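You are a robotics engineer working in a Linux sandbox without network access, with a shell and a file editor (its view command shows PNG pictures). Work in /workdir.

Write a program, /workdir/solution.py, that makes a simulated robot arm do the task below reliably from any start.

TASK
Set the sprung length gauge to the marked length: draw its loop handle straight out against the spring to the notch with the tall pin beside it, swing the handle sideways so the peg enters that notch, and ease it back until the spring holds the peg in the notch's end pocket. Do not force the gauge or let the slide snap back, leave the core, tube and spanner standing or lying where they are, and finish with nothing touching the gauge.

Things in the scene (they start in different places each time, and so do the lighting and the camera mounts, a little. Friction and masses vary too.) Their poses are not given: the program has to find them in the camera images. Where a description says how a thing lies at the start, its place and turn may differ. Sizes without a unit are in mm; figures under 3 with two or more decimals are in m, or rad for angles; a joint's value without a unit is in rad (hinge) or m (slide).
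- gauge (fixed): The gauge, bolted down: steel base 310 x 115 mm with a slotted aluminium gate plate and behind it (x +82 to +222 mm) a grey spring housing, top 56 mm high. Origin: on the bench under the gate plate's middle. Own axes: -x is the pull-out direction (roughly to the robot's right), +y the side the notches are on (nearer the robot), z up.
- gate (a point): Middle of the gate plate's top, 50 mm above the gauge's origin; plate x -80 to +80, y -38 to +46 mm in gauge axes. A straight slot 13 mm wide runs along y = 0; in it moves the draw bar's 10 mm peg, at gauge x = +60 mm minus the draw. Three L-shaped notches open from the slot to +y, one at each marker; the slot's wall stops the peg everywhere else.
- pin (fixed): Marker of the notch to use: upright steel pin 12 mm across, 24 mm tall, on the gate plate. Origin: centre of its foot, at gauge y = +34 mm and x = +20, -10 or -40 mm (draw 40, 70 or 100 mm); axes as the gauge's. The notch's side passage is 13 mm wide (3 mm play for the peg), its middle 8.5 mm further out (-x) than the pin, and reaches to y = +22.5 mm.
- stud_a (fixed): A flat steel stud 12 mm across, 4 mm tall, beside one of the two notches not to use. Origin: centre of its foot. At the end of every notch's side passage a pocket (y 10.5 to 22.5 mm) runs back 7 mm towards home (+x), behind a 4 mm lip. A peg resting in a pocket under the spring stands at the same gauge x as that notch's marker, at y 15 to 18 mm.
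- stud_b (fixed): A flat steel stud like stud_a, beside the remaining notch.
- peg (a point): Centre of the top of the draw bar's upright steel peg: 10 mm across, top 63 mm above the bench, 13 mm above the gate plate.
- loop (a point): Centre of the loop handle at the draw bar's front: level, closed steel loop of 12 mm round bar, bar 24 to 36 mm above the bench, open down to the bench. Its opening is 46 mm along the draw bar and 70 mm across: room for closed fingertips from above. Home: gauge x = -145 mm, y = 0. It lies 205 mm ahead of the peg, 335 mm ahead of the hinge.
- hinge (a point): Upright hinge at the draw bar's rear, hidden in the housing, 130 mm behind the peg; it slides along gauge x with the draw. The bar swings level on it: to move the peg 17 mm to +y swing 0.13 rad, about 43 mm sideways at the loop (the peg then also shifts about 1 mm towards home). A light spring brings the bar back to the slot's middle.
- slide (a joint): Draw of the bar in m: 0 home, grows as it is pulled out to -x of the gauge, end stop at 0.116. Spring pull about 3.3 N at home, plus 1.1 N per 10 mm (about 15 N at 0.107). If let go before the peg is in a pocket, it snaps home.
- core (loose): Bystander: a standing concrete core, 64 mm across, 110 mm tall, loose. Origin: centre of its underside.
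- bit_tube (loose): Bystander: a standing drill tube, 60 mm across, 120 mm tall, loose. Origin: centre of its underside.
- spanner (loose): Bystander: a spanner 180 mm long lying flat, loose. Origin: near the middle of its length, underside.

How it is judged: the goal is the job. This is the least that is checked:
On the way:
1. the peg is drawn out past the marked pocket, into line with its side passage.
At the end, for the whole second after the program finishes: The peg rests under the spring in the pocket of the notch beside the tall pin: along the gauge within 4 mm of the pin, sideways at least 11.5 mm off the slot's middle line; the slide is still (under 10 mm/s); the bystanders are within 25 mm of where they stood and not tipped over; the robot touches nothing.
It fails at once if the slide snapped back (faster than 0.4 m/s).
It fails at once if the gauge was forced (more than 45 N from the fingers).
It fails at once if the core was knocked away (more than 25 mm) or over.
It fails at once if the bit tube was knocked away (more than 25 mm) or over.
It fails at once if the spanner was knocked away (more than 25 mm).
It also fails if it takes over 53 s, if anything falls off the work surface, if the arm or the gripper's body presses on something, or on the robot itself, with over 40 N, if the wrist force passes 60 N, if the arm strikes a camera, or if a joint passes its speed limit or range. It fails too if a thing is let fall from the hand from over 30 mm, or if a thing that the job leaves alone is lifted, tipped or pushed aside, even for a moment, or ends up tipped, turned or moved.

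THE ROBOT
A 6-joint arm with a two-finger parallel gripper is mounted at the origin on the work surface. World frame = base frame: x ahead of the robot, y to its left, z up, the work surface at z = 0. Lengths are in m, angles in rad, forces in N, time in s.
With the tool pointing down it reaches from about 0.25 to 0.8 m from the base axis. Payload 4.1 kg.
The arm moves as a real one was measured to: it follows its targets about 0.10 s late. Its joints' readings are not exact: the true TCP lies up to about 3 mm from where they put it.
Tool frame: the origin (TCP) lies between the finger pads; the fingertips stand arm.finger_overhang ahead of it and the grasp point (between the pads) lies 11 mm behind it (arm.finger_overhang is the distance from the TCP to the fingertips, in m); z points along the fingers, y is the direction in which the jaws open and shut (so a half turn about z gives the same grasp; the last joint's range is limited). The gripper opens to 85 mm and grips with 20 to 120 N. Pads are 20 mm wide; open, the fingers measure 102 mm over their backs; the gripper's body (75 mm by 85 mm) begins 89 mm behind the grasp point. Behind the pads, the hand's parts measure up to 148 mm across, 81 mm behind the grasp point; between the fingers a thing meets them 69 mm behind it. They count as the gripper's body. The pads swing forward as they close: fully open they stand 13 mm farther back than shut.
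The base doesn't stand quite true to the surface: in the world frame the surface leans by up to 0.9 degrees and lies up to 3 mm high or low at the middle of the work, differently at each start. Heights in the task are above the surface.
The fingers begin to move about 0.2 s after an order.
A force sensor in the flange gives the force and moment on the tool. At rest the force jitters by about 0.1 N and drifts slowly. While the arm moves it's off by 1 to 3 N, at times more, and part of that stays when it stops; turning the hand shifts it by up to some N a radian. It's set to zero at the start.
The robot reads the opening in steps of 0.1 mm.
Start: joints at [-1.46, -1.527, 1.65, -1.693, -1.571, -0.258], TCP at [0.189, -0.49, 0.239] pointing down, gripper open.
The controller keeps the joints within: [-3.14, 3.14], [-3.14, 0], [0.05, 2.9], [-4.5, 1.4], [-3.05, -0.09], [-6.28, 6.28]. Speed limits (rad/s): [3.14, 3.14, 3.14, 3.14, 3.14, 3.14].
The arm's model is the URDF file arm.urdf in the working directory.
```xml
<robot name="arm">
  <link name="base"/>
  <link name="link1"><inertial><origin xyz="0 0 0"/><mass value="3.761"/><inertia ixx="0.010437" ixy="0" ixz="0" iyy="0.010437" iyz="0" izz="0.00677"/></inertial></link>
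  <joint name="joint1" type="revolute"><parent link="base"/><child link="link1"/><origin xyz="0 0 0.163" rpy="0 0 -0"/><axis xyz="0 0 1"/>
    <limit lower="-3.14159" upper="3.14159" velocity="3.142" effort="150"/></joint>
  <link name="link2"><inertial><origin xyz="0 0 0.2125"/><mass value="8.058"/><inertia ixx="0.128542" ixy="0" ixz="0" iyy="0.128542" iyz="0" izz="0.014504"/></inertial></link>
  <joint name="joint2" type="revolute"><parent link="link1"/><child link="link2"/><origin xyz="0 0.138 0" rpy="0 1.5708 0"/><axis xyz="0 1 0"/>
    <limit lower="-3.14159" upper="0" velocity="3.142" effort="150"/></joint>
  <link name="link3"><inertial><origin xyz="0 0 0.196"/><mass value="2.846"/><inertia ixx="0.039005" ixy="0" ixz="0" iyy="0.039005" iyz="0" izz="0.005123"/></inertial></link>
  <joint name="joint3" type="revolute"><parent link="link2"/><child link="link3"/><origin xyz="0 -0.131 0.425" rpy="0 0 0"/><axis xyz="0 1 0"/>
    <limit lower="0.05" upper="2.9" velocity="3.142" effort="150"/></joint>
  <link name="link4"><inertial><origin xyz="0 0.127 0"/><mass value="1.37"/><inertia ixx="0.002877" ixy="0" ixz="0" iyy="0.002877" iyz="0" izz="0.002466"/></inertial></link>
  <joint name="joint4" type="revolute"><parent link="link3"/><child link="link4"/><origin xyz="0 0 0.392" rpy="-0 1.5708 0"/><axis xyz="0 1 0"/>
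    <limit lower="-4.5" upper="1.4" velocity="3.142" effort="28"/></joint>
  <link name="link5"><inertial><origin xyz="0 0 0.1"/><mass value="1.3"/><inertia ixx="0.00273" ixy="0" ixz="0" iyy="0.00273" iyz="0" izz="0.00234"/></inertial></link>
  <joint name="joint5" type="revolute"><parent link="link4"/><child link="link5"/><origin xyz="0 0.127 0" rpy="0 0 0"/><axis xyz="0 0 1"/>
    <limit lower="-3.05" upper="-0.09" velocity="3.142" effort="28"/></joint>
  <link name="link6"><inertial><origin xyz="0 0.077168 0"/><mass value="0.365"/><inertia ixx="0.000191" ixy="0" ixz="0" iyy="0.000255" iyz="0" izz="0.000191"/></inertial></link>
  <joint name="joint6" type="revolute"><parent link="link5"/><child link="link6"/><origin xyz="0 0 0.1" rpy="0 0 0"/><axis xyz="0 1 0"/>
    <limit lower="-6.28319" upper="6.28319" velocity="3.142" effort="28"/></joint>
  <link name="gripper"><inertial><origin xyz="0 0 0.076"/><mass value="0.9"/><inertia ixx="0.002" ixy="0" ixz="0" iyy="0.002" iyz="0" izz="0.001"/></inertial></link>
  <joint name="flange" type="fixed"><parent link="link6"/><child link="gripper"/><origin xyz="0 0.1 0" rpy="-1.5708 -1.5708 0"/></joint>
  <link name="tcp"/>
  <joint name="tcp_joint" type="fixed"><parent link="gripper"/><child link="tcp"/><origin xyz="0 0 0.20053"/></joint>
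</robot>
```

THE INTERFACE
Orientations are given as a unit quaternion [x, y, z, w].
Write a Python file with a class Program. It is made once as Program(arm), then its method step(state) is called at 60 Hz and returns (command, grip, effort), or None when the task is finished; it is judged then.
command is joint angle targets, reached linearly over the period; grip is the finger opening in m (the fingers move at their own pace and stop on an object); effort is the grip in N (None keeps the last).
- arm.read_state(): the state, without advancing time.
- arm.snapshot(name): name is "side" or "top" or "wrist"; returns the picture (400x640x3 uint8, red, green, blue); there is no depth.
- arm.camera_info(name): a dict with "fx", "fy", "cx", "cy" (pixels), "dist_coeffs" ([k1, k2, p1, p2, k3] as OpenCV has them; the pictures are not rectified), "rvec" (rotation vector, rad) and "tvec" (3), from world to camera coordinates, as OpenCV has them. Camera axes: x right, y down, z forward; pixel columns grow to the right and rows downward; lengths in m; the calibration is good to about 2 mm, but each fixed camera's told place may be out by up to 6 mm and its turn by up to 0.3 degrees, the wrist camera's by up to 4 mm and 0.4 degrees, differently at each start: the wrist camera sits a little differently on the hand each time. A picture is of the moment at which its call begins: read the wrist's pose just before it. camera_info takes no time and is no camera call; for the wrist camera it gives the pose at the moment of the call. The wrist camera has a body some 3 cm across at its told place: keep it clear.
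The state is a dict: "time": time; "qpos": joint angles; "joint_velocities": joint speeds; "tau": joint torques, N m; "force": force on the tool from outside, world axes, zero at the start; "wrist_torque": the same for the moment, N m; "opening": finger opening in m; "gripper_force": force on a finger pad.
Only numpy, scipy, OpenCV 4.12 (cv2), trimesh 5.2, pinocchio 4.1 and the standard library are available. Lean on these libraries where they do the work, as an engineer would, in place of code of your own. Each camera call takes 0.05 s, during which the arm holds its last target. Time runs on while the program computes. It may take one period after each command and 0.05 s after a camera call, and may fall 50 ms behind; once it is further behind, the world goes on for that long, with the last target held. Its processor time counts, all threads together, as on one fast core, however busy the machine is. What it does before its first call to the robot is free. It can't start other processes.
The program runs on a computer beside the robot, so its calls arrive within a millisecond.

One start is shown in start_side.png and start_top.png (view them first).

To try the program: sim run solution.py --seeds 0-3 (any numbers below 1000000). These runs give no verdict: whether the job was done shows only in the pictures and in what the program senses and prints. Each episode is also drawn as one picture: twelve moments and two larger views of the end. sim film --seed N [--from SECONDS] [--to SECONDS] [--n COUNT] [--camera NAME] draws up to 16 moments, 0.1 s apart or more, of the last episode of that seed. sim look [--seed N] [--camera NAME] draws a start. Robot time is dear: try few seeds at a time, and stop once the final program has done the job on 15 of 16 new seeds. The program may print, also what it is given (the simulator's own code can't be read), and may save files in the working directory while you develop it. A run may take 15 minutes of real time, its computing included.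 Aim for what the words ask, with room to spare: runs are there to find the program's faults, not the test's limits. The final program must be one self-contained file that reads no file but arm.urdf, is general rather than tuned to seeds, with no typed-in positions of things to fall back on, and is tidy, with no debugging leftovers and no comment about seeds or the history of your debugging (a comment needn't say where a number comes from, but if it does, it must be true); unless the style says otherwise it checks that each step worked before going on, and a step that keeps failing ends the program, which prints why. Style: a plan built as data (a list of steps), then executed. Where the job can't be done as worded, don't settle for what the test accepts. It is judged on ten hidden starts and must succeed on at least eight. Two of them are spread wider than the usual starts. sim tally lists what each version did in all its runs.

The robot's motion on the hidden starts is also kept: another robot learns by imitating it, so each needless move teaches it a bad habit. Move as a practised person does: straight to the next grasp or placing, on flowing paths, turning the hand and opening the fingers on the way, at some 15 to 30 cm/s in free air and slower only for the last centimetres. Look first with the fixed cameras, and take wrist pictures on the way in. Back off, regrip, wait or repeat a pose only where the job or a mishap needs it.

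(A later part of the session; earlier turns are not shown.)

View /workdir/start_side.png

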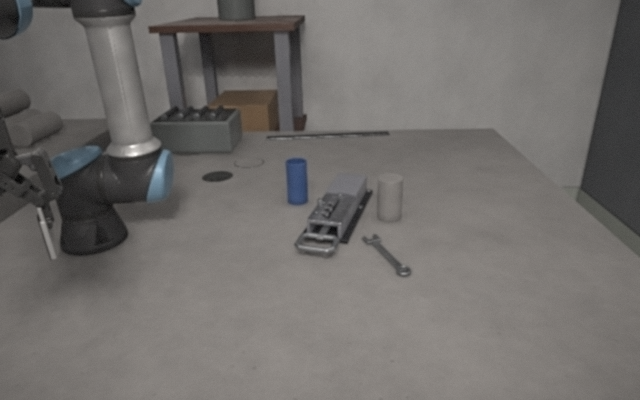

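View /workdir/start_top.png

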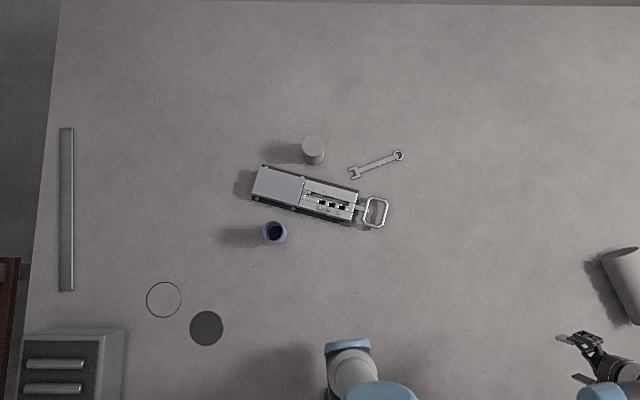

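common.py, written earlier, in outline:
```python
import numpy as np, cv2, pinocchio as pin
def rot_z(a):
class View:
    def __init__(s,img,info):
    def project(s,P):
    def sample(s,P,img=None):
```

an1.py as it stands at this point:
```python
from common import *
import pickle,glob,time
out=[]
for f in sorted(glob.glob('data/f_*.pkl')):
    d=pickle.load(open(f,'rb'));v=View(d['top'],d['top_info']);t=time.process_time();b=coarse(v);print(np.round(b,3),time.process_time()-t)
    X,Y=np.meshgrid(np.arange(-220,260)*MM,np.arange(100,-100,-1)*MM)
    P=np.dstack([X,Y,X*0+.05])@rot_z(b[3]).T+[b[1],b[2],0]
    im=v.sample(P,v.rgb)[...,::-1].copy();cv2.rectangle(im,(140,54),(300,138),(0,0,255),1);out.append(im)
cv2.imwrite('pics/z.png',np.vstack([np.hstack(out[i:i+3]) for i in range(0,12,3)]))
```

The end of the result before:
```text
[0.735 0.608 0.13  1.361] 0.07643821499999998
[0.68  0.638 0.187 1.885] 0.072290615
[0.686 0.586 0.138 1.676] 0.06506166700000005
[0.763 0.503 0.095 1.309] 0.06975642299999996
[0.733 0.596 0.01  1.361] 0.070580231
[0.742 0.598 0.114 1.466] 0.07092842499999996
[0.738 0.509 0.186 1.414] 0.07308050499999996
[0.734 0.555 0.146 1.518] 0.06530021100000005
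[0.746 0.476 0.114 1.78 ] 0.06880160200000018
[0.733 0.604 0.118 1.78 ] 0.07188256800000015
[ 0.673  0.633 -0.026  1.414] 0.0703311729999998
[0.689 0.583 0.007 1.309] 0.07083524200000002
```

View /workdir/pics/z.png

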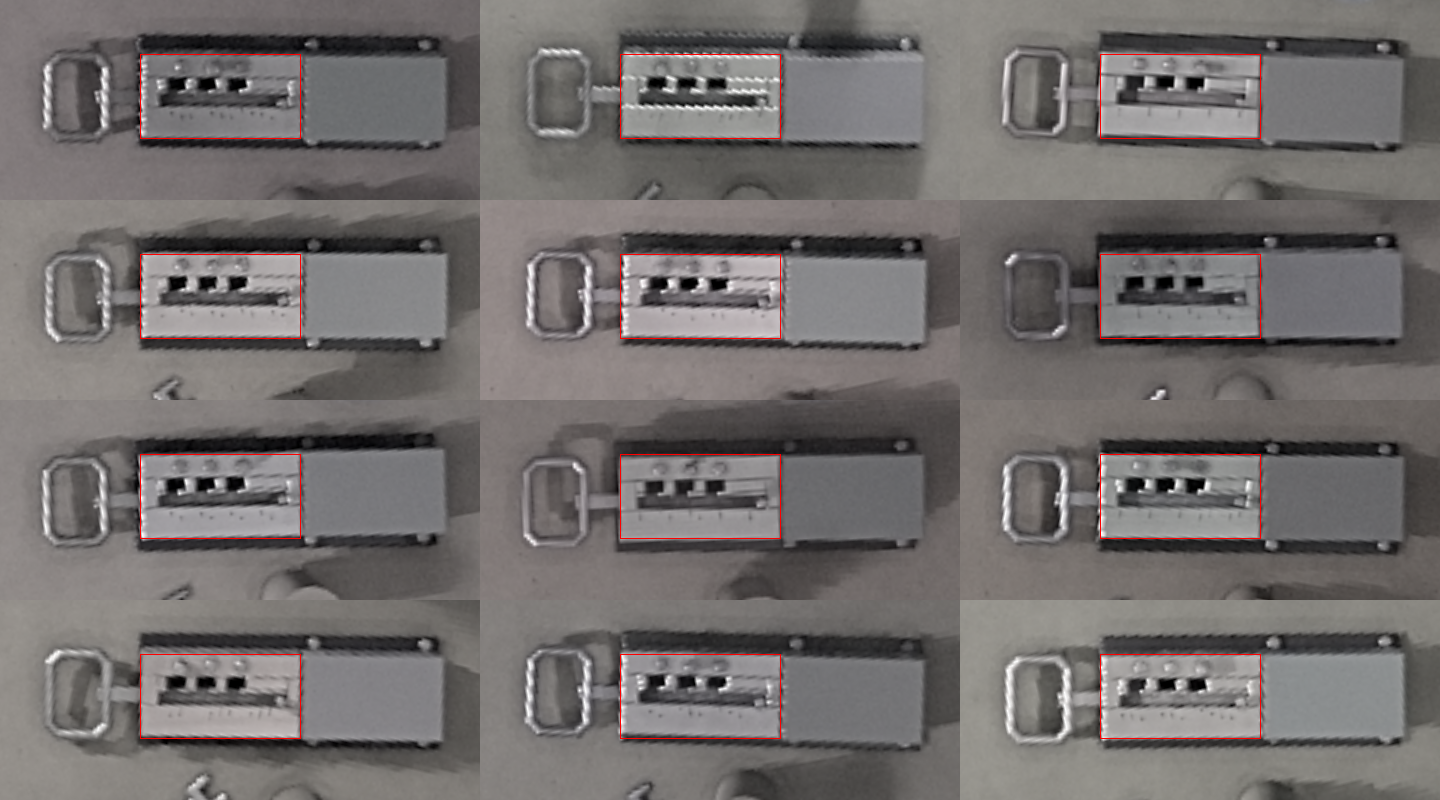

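```bash
cd /workdir; cat > probe1.py <<'E'
import sys; sys.path.insert(0,'/workdir')
E
cat common.py >> probe1.py; cat >> probe1.py <<'E'
import pickle,time,os
class Program:
    def __init__(s,arm):
        s.arm=arm; s.m=pin.buildModelFromUrdf('/workdir/arm.urdf'); s.d=s.m.createData(); s.f=s.m.getFrameId('tcp')
        s.gen=s.run(); s.log=[]; s.pics=[]; s.grip=0.0; s.tag=''
    def fk(s,q):
        pin.framesForwardKinematics(s.m,s.d,q); return s.d.oMf[s.f].copy()
    def ik(s,p,yaw):
        T=pin.SE3(rot_z(yaw)@np.diag([1,-1,-1.]),p); q=s.q.copy()
        for _ in range(4):
            e=pin.log6(s.fk(q).actInv(T)).vector
            q+=np.linalg.solve(pin.computeFrameJacobian(s.m,s.d,q,s.f),e)
        s.q=q; s.p=p; s.yaw=yaw; return q
    def snap(s,n,tag):
        st=s.arm.read_state(); i=s.arm.camera_info(n); im=s.arm.snapshot(n); s.pics.append(dict(tag=tag,name=n,st=st,info=i,img=im)); return View(im,i)
    def move(s,p,yaw,T,snaps=()):
        p0,y0=s.p,s.yaw; n=int(T*60)
        for k in range(1,n+1):
            u=k/n; u=u*u*(3-2*u)
            if k in snaps: s.snap('wrist',s.tag+'_mov')
            yield s.ik(p0+(p-p0)*u,y0+(yaw-y0)*u)
    def wait(s,T):
        for k in range(int(T*60)): yield s.q
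    def run(s):
        s.q=s.st['qpos'].copy(); T=s.fk(s.q); s.p=T.translation.copy(); s.yaw=np.arctan2(T.rotation[1,0],T.rotation[0,0])
        b=coarse(s.snap('top','top')); s.b=b; print(b); s.snap('side','side')
        G=lambda x,y,z:rot_z(b[3])@np.array([x,y,z])*MM+[b[1],b[2],0]
        yaw=b[3]-np.pi/2
        s.tag='a'; yield from s.move(G(-145,0,170),yaw,3.2,(150,170)); yield from s.wait(.3); s.snap('wrist','170')
        s.tag='b'; yield from s.move(G(-145,0,70),yaw,1.0,(20,35)); yield from s.wait(.3); s.snap('wrist','70')
        s.tag='c'; yield from s.move(G(-145,0,24),yaw,0.8); yield from s.wait(.3); s.snap('wrist','24')
        s.tag='d'; yield from s.move(G(-175,0,24),yaw,1.5); yield from s.wait(.4); s.snap('wrist','p1')
        s.tag='e'; yield from s.move(G(-250,0,24),yaw,1.5); yield from s.wait(.4); s.snap('wrist','p2'); s.snap('top','p2')
        s.tag='f'; yield from s.move(G(-145,0,24),yaw,3); yield from s.wait(.4); s.snap('wrist','p3')
        s.tag='g'; yield from s.move(G(-145,0,100),yaw,1)
    def step(s,st):
        s.st=st
        q=next(s.gen,None)
        if q is None:
            pickle.dump(dict(log=s.log,pics=s.pics,b=s.b),open('/workdir/data/p1_%.3f.pkl'%s.b[1],'wb')); return None
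        s.log.append((st,s.fk(st['qpos']).translation.copy(),s.p.copy(),s.tag))
        return q,s.grip,100.
E
sim run probe1.py --seeds 0-1; ls data pics
```

```text
seed 0: ran (16.05 s)
  peaks (forces smoothed over 0.04 s; joint_speed as a share of its limit): {'wrist_N': 13.57, 'joint_speed': 0.18}
  printed:
    (0.7629286646842957, np.float64(0.5028236190979499), np.float64(0.09468148347421917), np.float64(1.3089969389957472))
seed 1: ran (16.05 s)
  peaks (forces smoothed over 0.04 s; joint_speed as a share of its limit): {'wrist_N': 12.29, 'joint_speed': 0.23}
  printed:
    (0.6803017854690552, np.float64(0.6381803398874994), np.float64(0.18697886967409755), np.float64(1.8849555921538759))
seed 0 drawn, picture: /workdir/pics/film_14_0.png
seed 1 drawn, picture: /workdir/pics/film_14_1.png
2 run
data:
f_1799214609183_1087.pkl
f_1799214609610_1084.pkl
f_1799214610124_1085.pkl
f_1799214610136_1086.pkl
f_1799214612671_1538.pkl
f_1799214613085_1541.pkl
f_1799214613403_1547.pkl
f_1799214614036_1544.pkl
f_1799214616337_2026.pkl
f_1799214616435_2037.pkl
f_1799214617020_2040.pkl
f_1799214617783_2052.pkl
p1_0.503.pkl
p1_0.638.pkl

pics:
film_14_0.png
film_14_1.png
look_1.png
look_2.png
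look_3.png
z.png
z2.png
```

```bash
cd /workdir; python -c "import matplotlib" ; cat > plot.py <<'E'
import cv2,numpy as np
def plot(x,ys,W=1400,H=350,title=''):
    im=np.full((H,W,3),255,np.uint8); x=np.asarray(x); ys=[np.asarray(y) for y in ys]
    lo=min(y.min() for y in ys);hi=max(y.max() for y in ys)+1e-9
    fx=lambda v:50+(v-x.min())/(x.max()-x.min())*(W-60); fy=lambda v:H-20-(v-lo)/(hi-lo)*(H-35)
    def ticks(a,b):
        s=10**np.floor(np.log10((b-a)/3)); s=s*(2 if (b-a)/s>15 else 1); return np.arange(np.ceil(a/s),b/s)*s
    for t in ticks(lo,hi): cv2.line(im,(50,int(fy(t))),(W,int(fy(t))),(225,)*3);cv2.putText(im,'%g'%round(t,4),(2,int(fy(t))+4),0,.4,(0,0,0))
    for t in ticks(x.min(),x.max()): cv2.line(im,(int(fx(t)),0),(int(fx(t)),H-20),(225,)*3);cv2.putText(im,'%g'%round(t,4),(int(fx(t))-8,H-5),0,.4,(0,0,0))
    for y,c in zip(ys,[(0,0,255),(0,150,0),(255,0,0),(0,0,0),(200,0,200)]): cv2.polylines(im,[np.c_[fx(x),fy(y)].astype(np.int32)],False,c,1,cv2.LINE_AA)
    cv2.putText(im,title,(60,14),0,.5,(0,0,0)); return im
E
cat > an2.py <<'E'
from common import *
from plot import plot
import pickle,glob
P=[]
for k,f in enumerate(sorted(glob.glob('data/p1*'))):
    d=pickle.load(open(f,'rb'));b=d['b'];R=rot_z(b[3])
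    t=[l[0]['time'] for l in d['log']];F=np.array([l[0]['force'] for l in d['log']])@R
    x=(np.array([l[1] for l in d['log']])-[b[1],b[2],0])@R*1e3;c=(np.array([l[2] for l in d['log']])-[b[1],b[2],0])@R*1e3
    P+=[plot(t,F.T,title='F'),plot(t,np.clip(x-c,-8,8).T,H=200,title='err')]
    m=np.array([l[3] in 'def' for l in d['log']]);P+=[plot(x[m,0],F[m].T,H=300)]
    ims=[p['img'][...,::-1] for p in d['pics'] if p['name']=='wrist']
    cv2.imwrite('pics/w%d.png'%k,np.vstack([np.hstack(ims[i:i+3]) for i in range(0,9,3)]))
cv2.imwrite('pics/z.png',np.vstack(P))
E
python an2.py
```

View /workdir/pics/z.png

View /workdir/pics/w0.png

View /workdir/pics/w1.png

```text
Traceback (most recent call last):
  File "<string>", line 1, in <module>
    import matplotlib
ModuleNotFoundError: No module named 'matplotlib'
```

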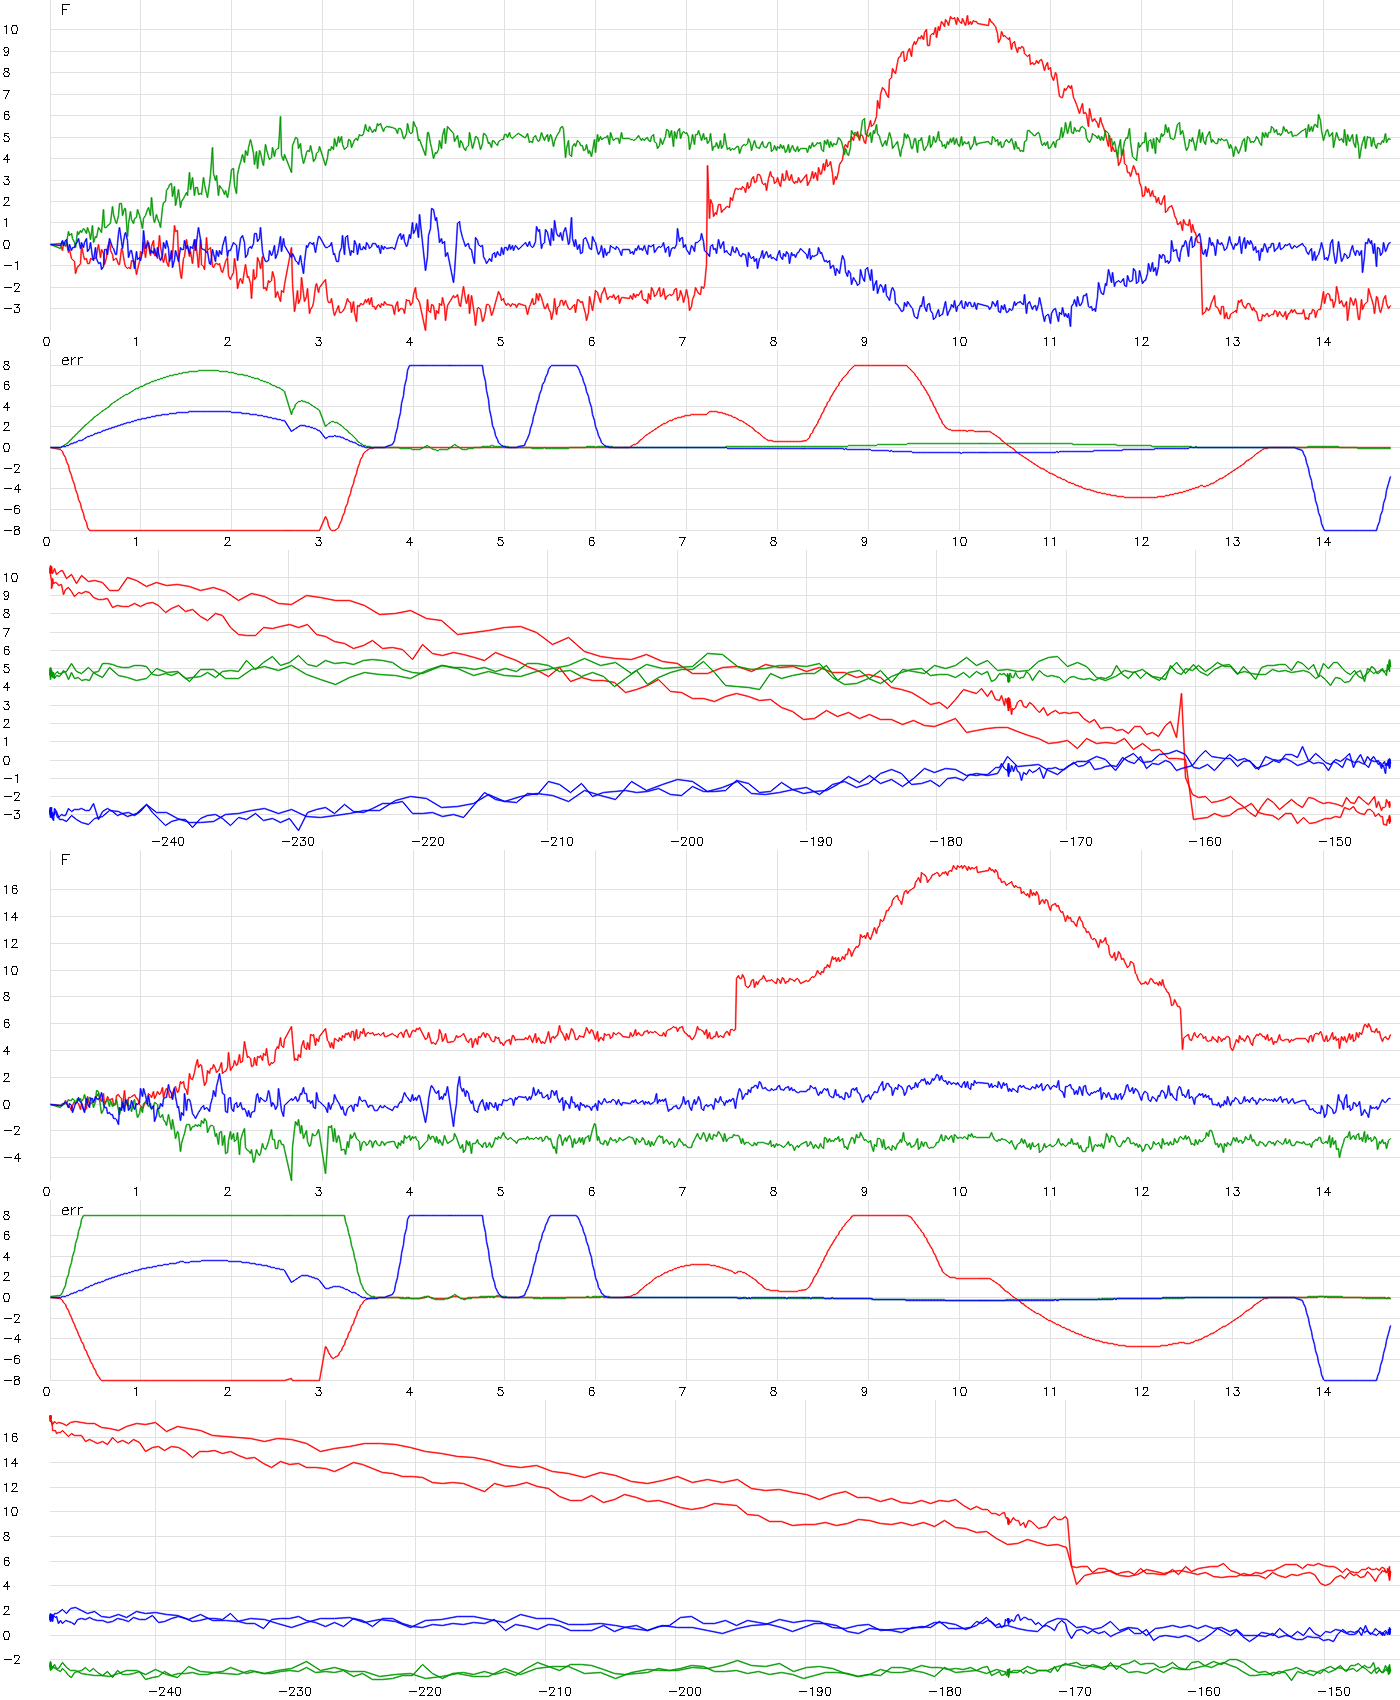

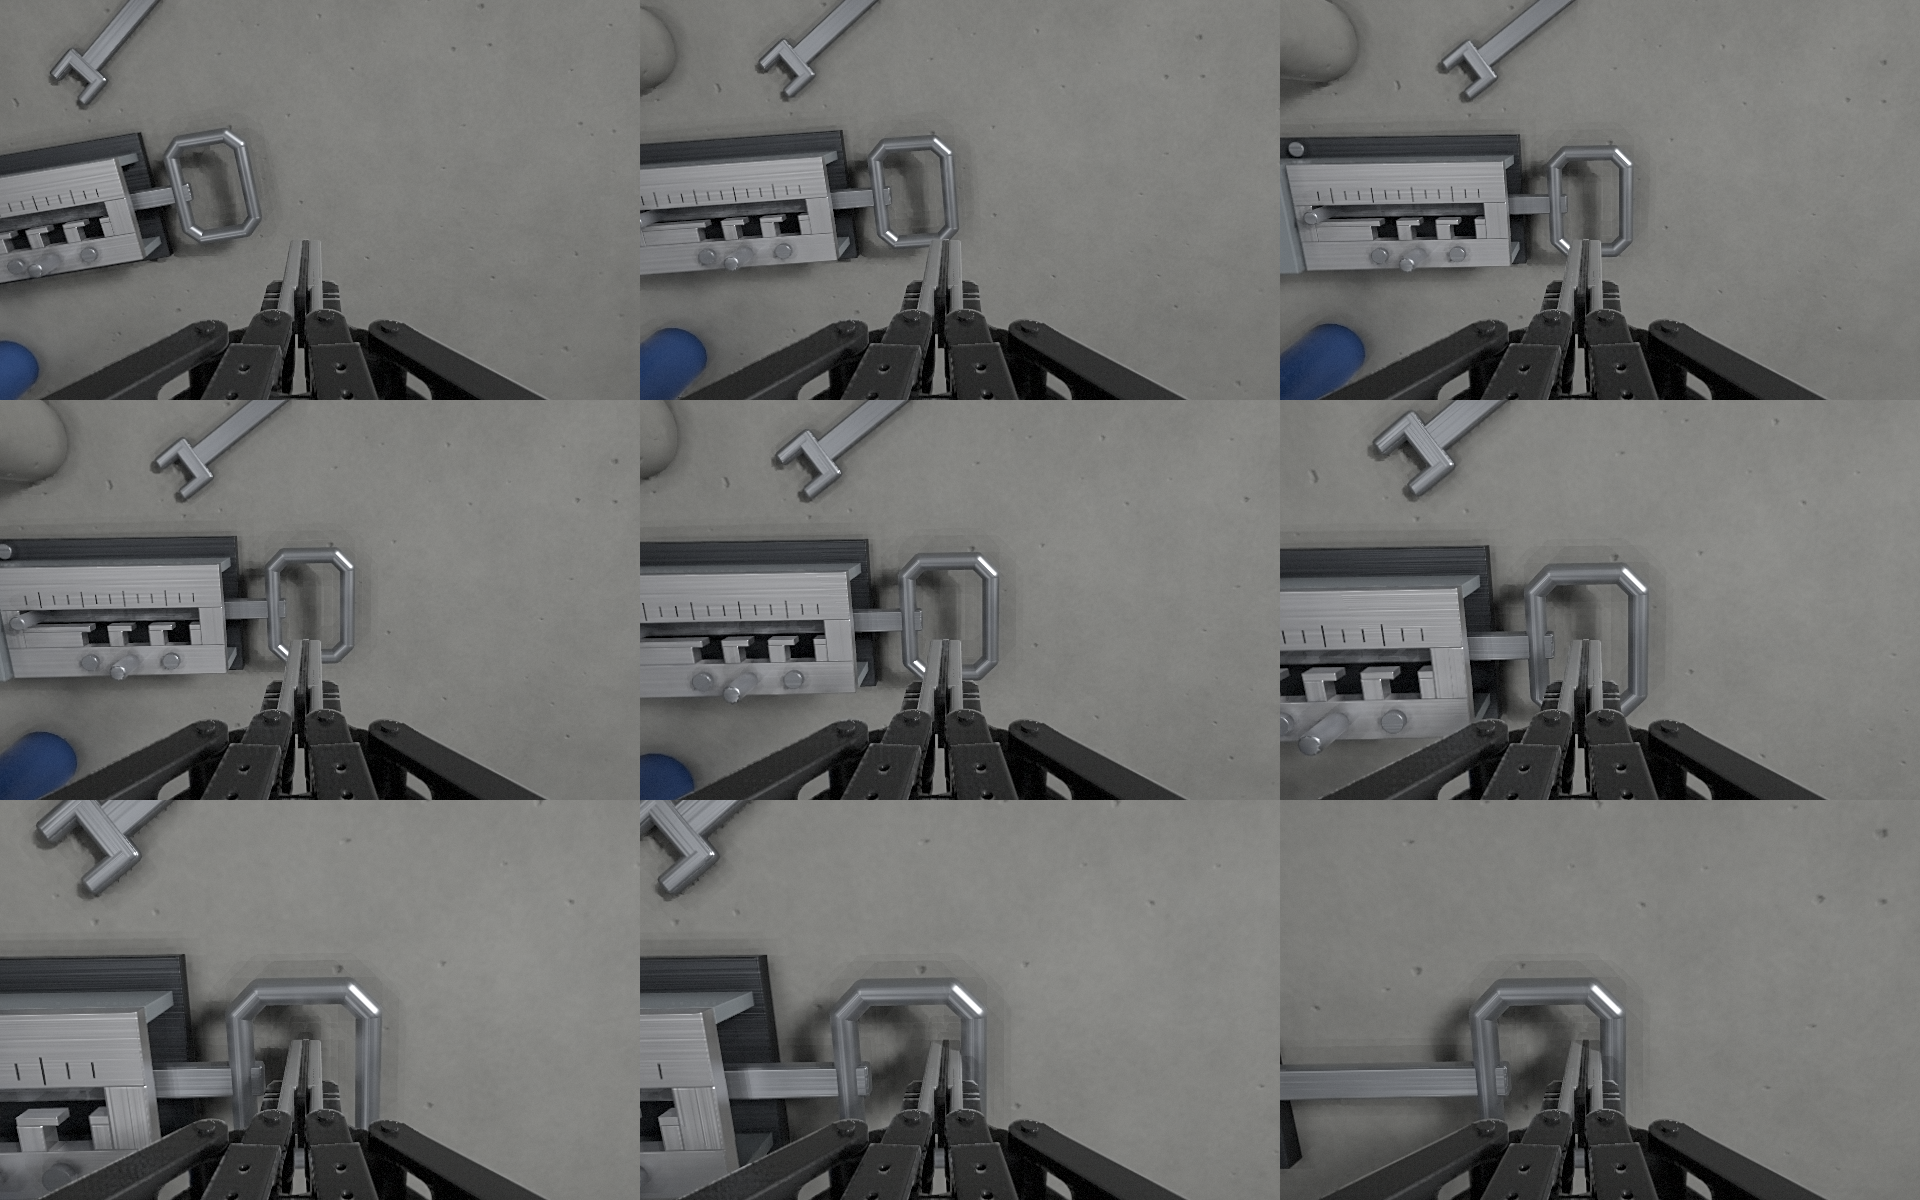

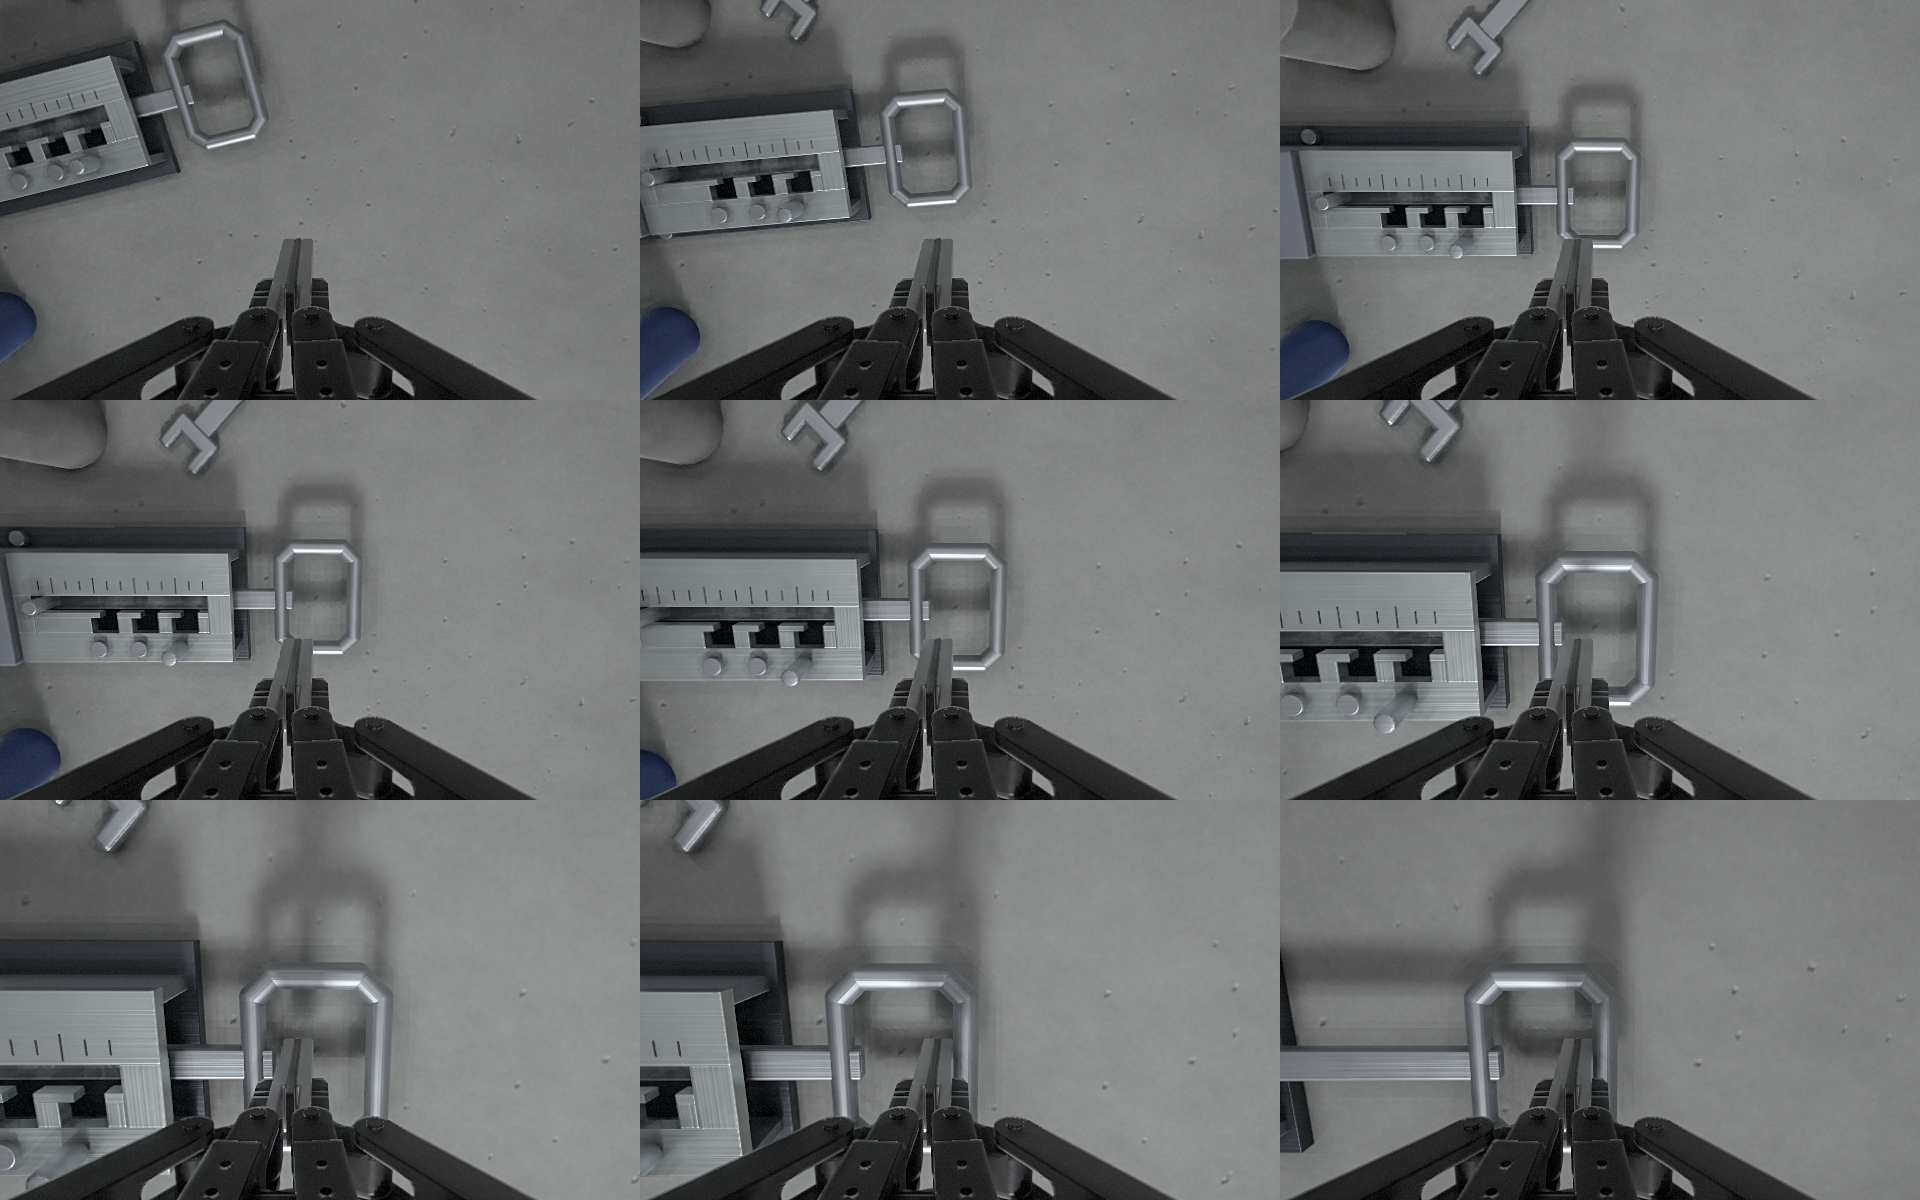

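```bash
cd /workdir; cat > an3.py <<'E'
from common import *
import pickle,glob
P=[];Q=[]
for k,f in enumerate(sorted(glob.glob('data/p1*'))):
    d=pickle.load(open(f,'rb'));b=d['b'];R=rot_z(b[3])
    W={p['tag']:p for p in d['pics'] if p['name']=='wrist'}
    P.append(np.hstack([cv2.resize(W[t]['img'][170:310,240:370,::-1],None,fx=3.5,fy=3.5,interpolation=cv2.INTER_CUBIC) for t in('24','p1','p2','p3')]))
    for t in('24','p1','p2','p3'):
        g=W[t]['img'][246:256].astype(float).mean((0,2)); s=slice(280,330); 
        print(k,t,W[t]['st']['opening'],' '.join('%3d'%x for x in g[s]))
    p=W['170'];v=View(p['img'],p['info'])
    X,Y=np.meshgrid(np.arange(-200,100,.2)*MM,np.arange(-60,70,.2)*MM)
    Q.append(v.sample(np.dstack([X,Y,X*0+.05])@R.T+[b[1],b[2],0],v.rgb)[:,::-1,::-1])
cv2.imwrite('pics/z.png',np.vstack(P));cv2.imwrite('pics/z2.png',np.vstack(Q))
E
python an3.py
```

View /workdir/pics/z.png

View /workdir/pics/z2.png

```text
0 24 0.0  52  52  53  52  50  51  47  48  71  90  88  94 102 103 103 104 106 107 109 120 118  89  59  71  75  57  67  78  56  99 102 113 115 116 117 118 119 119 130 123 149 105  95  97  99 100 103 107 109 115
0 p1 -0.0  65  67  67  68  69  71  71  71  74  89  97 103 108 110 111 112 113 113 116 124 122  89  59  68  65  49  61  66  57  95  95 100  98  97  97  96  95  96 102  94  78  72  71  73  77  80  83  91  92 102
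0 p2 -0.0  65  63  61  62  63  61  62  61  66  84  93 100 105 106 107 108 110 110 112 120 117  88  54  61  59  46  57  62  56  91  92  97  95  95  94  93  92  93  96  90  73  58  63  67  70  78  87  89  99 108
0 p3 0.0  53  53  54  52  51  50  47  49  70  90  88  95 101 102 104 104 105 107 109 119 118  89  58  72  75  56  67  77  57 100 101 114 115 115 117 118 119 120 131 122 149 104  94  96  99  99 103 106 109 114
1 24 0.0  66  83  87  90  96  96  94  96  95  95  94  89  77  70  58  62  65  58  57  64  78  96  96  95  93  94  94  93  95  95  95  98 115  80  62  62  66  68  69  69  70  76  76  76  79  78  79  79  79  80
1 p1 -0.0  76  97 103 104 102 101  99 100  97  96  96  90  76  71  57  59  60  52  52  58  74  90  88  87  86  84  85  83  85  85  85  80  79  65  60  60  63  71  83  92  91 110 132 141 160 161 162 165 135 132
1 p2 -0.0  70  87  93  94  92  91  90  89  88  88  87  81  69  64  51  50  53  45  45  52  68  81  80  79  77  76  76  76  75  75  76  72  67  51  51  53  56  70  78  77  97 115 126 142 143 145 146 115 116 106
1 p3 0.0  66  82  87  91  95  96  95  95  94  94  94  89  77  70  58  61  65  56  58  65  78  97  96  94  93  93  94  94  94  94  96  99 114  78  61  62  67  69  68  69  72  74  76  77  78  78  78  80  80  79
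```

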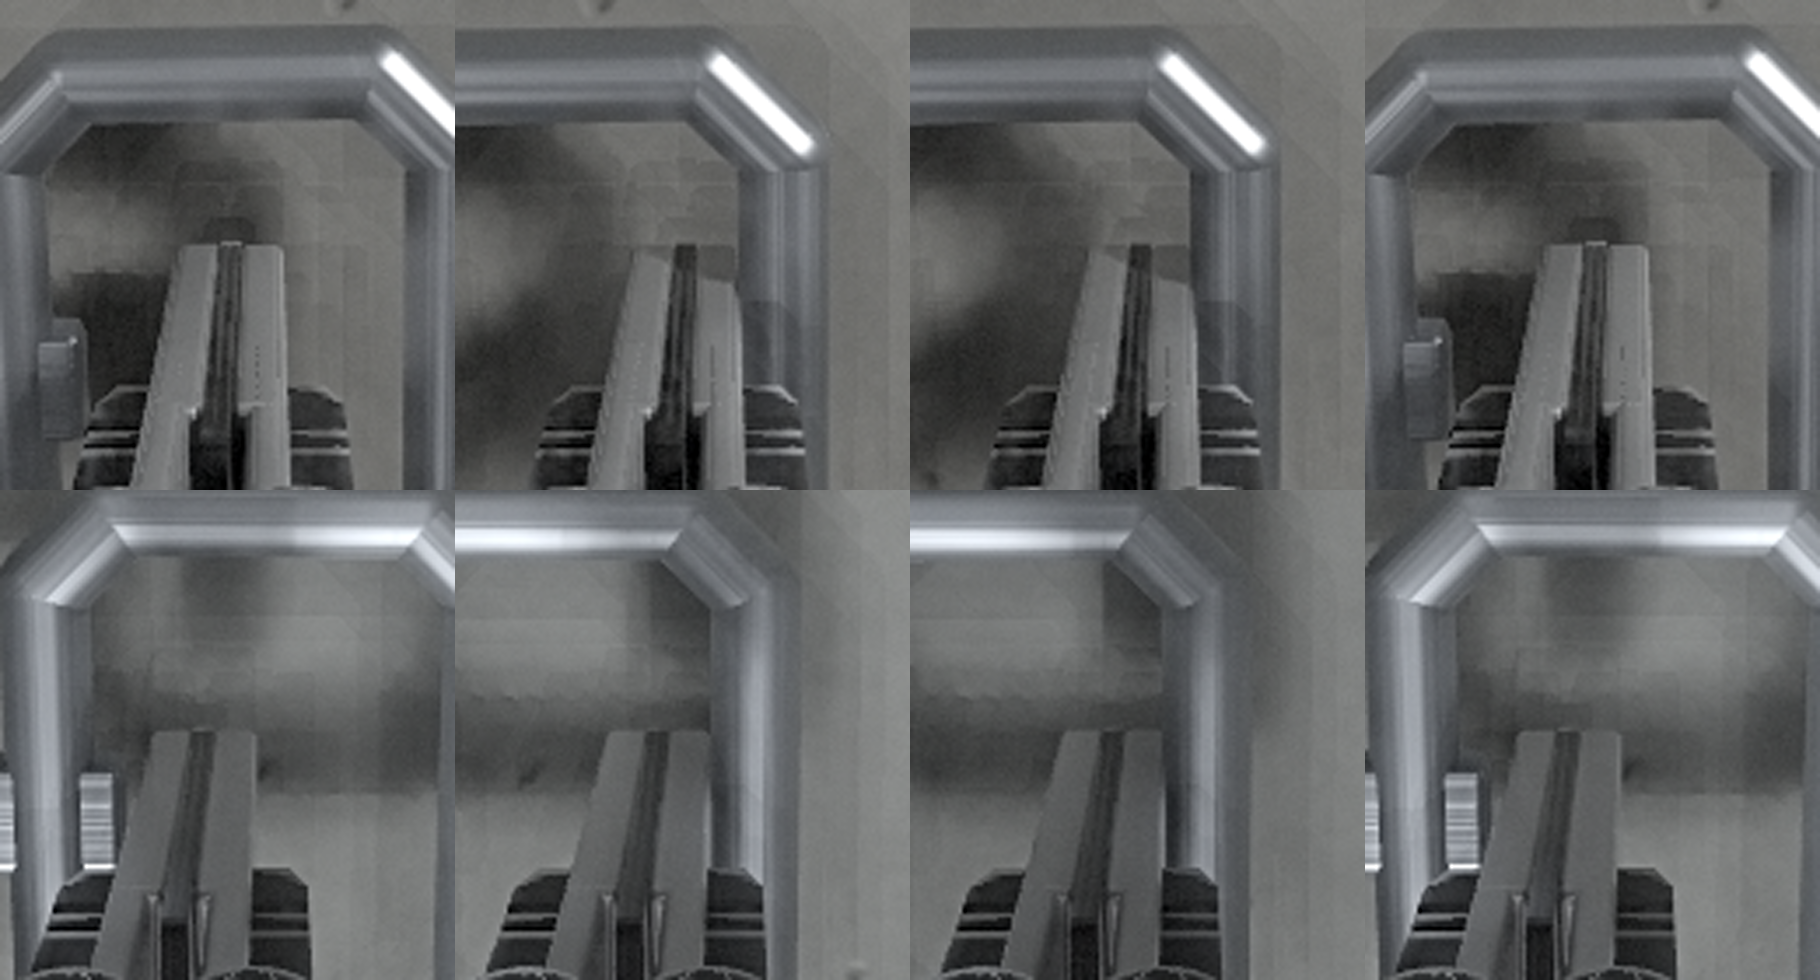

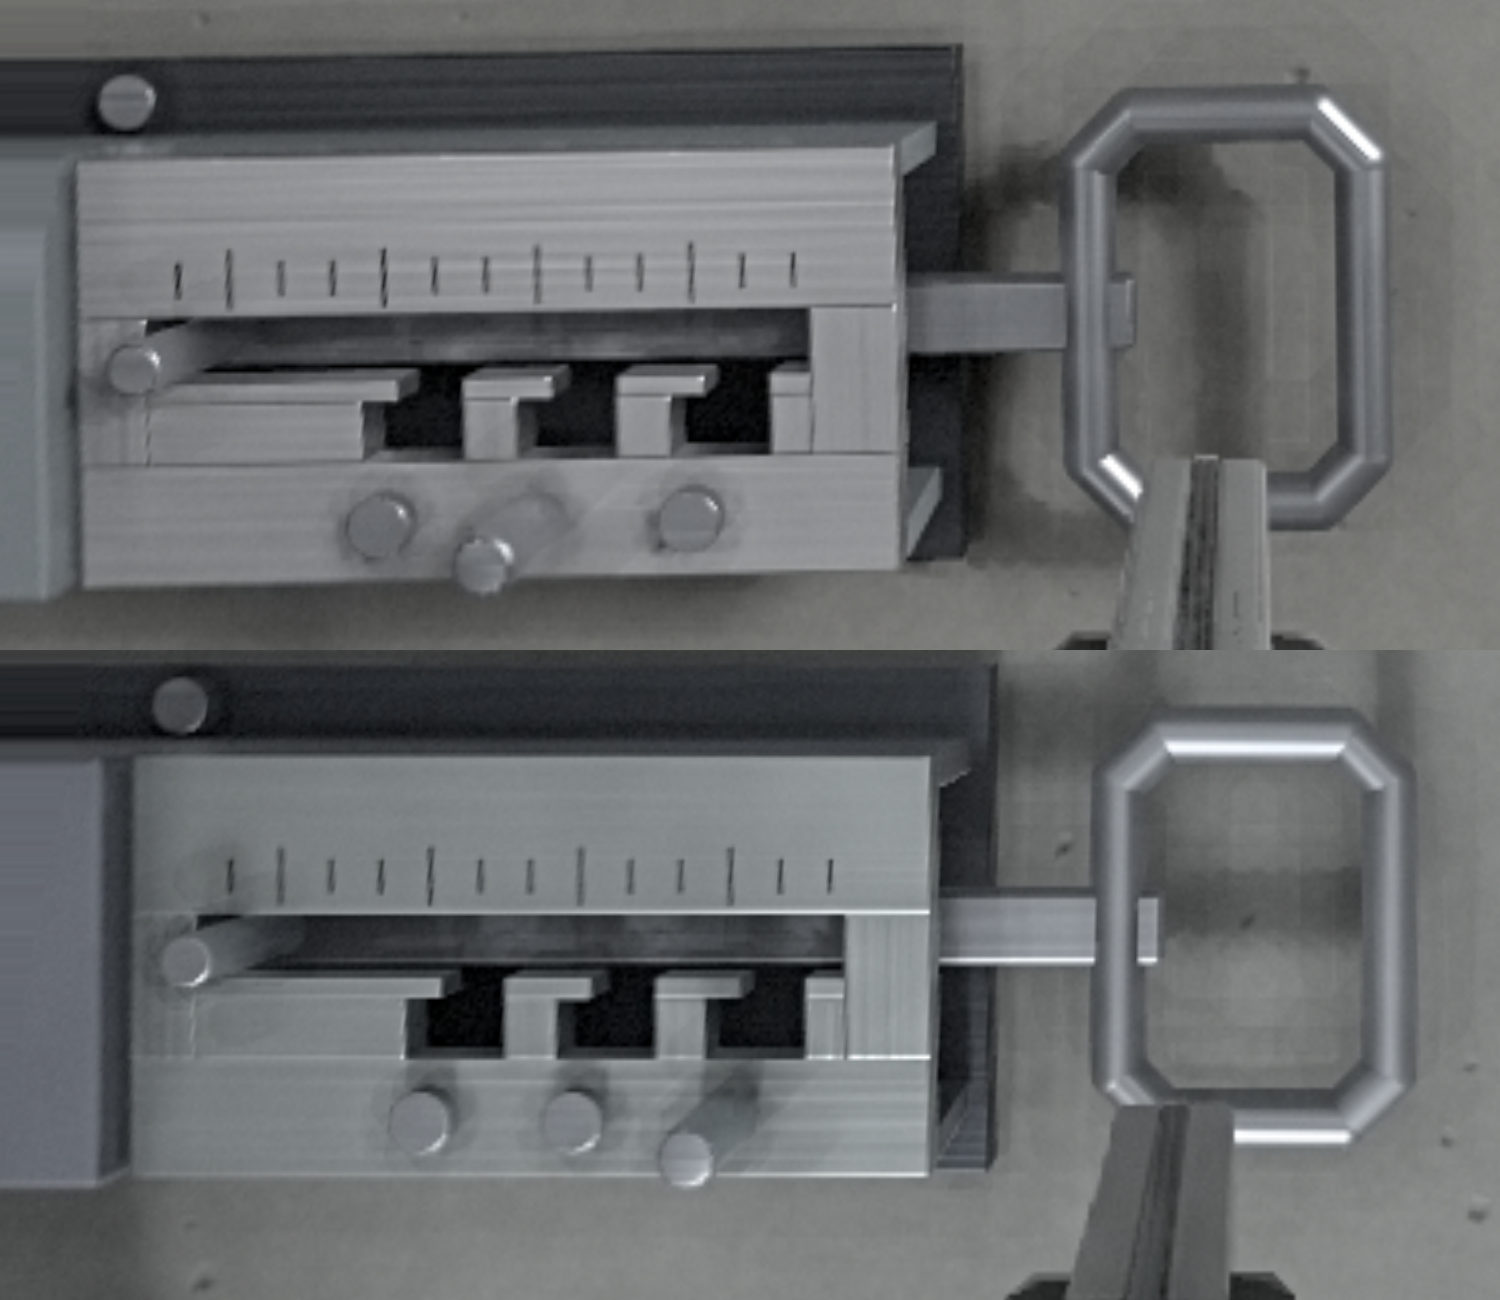

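```bash
cd /workdir; cat > an4.py <<'E'
from probe1 import *
import glob
np.set_printoptions(precision=4,suppress=True,linewidth=150)
s=Program(None)
for f in sorted(glob.glob('data/p1*')):
    d=pickle.load(open(f,'rb'));L=d['log']
    e=[l for l in L if l[3]=='e'][-8:];c=[l for l in L if l[3]=='c'][-5:]
    F=np.mean([l[0]['force'] for l in e],0)-np.mean([l[0]['force'] for l in c],0)
    q=e[-1][0]['qpos'];s.q=q.copy();qc=s.ik(e[-1][2],d['b'][3]-np.pi/2)
    J=pin.computeFrameJacobian(s.m,s.d,q,s.f,pin.LOCAL_WORLD_ALIGNED)[:3]
    print(J.T@F,(q-qc)*1e3,J.T@F/(q-qc),sep='\n')
E
python an4.py
```

```text
[ 5.9396  1.7109  3.3693  1.5235  3.6535 -0.    ]
[0.9979 0.327  0.6142 1.3892 3.0409 0.0269]
[5951.825  5232.3869 5485.4734 1096.6792 1201.4464   -0.0076]
[8.1781 0.0357 2.7135 1.9428 3.0955 0.    ]
[ 1.3517 -0.0434  0.3812  1.4639  2.5492  0.0153]
[6050.2289 -823.7208 7118.2981 1327.2082 1214.2737    0.0102]
```

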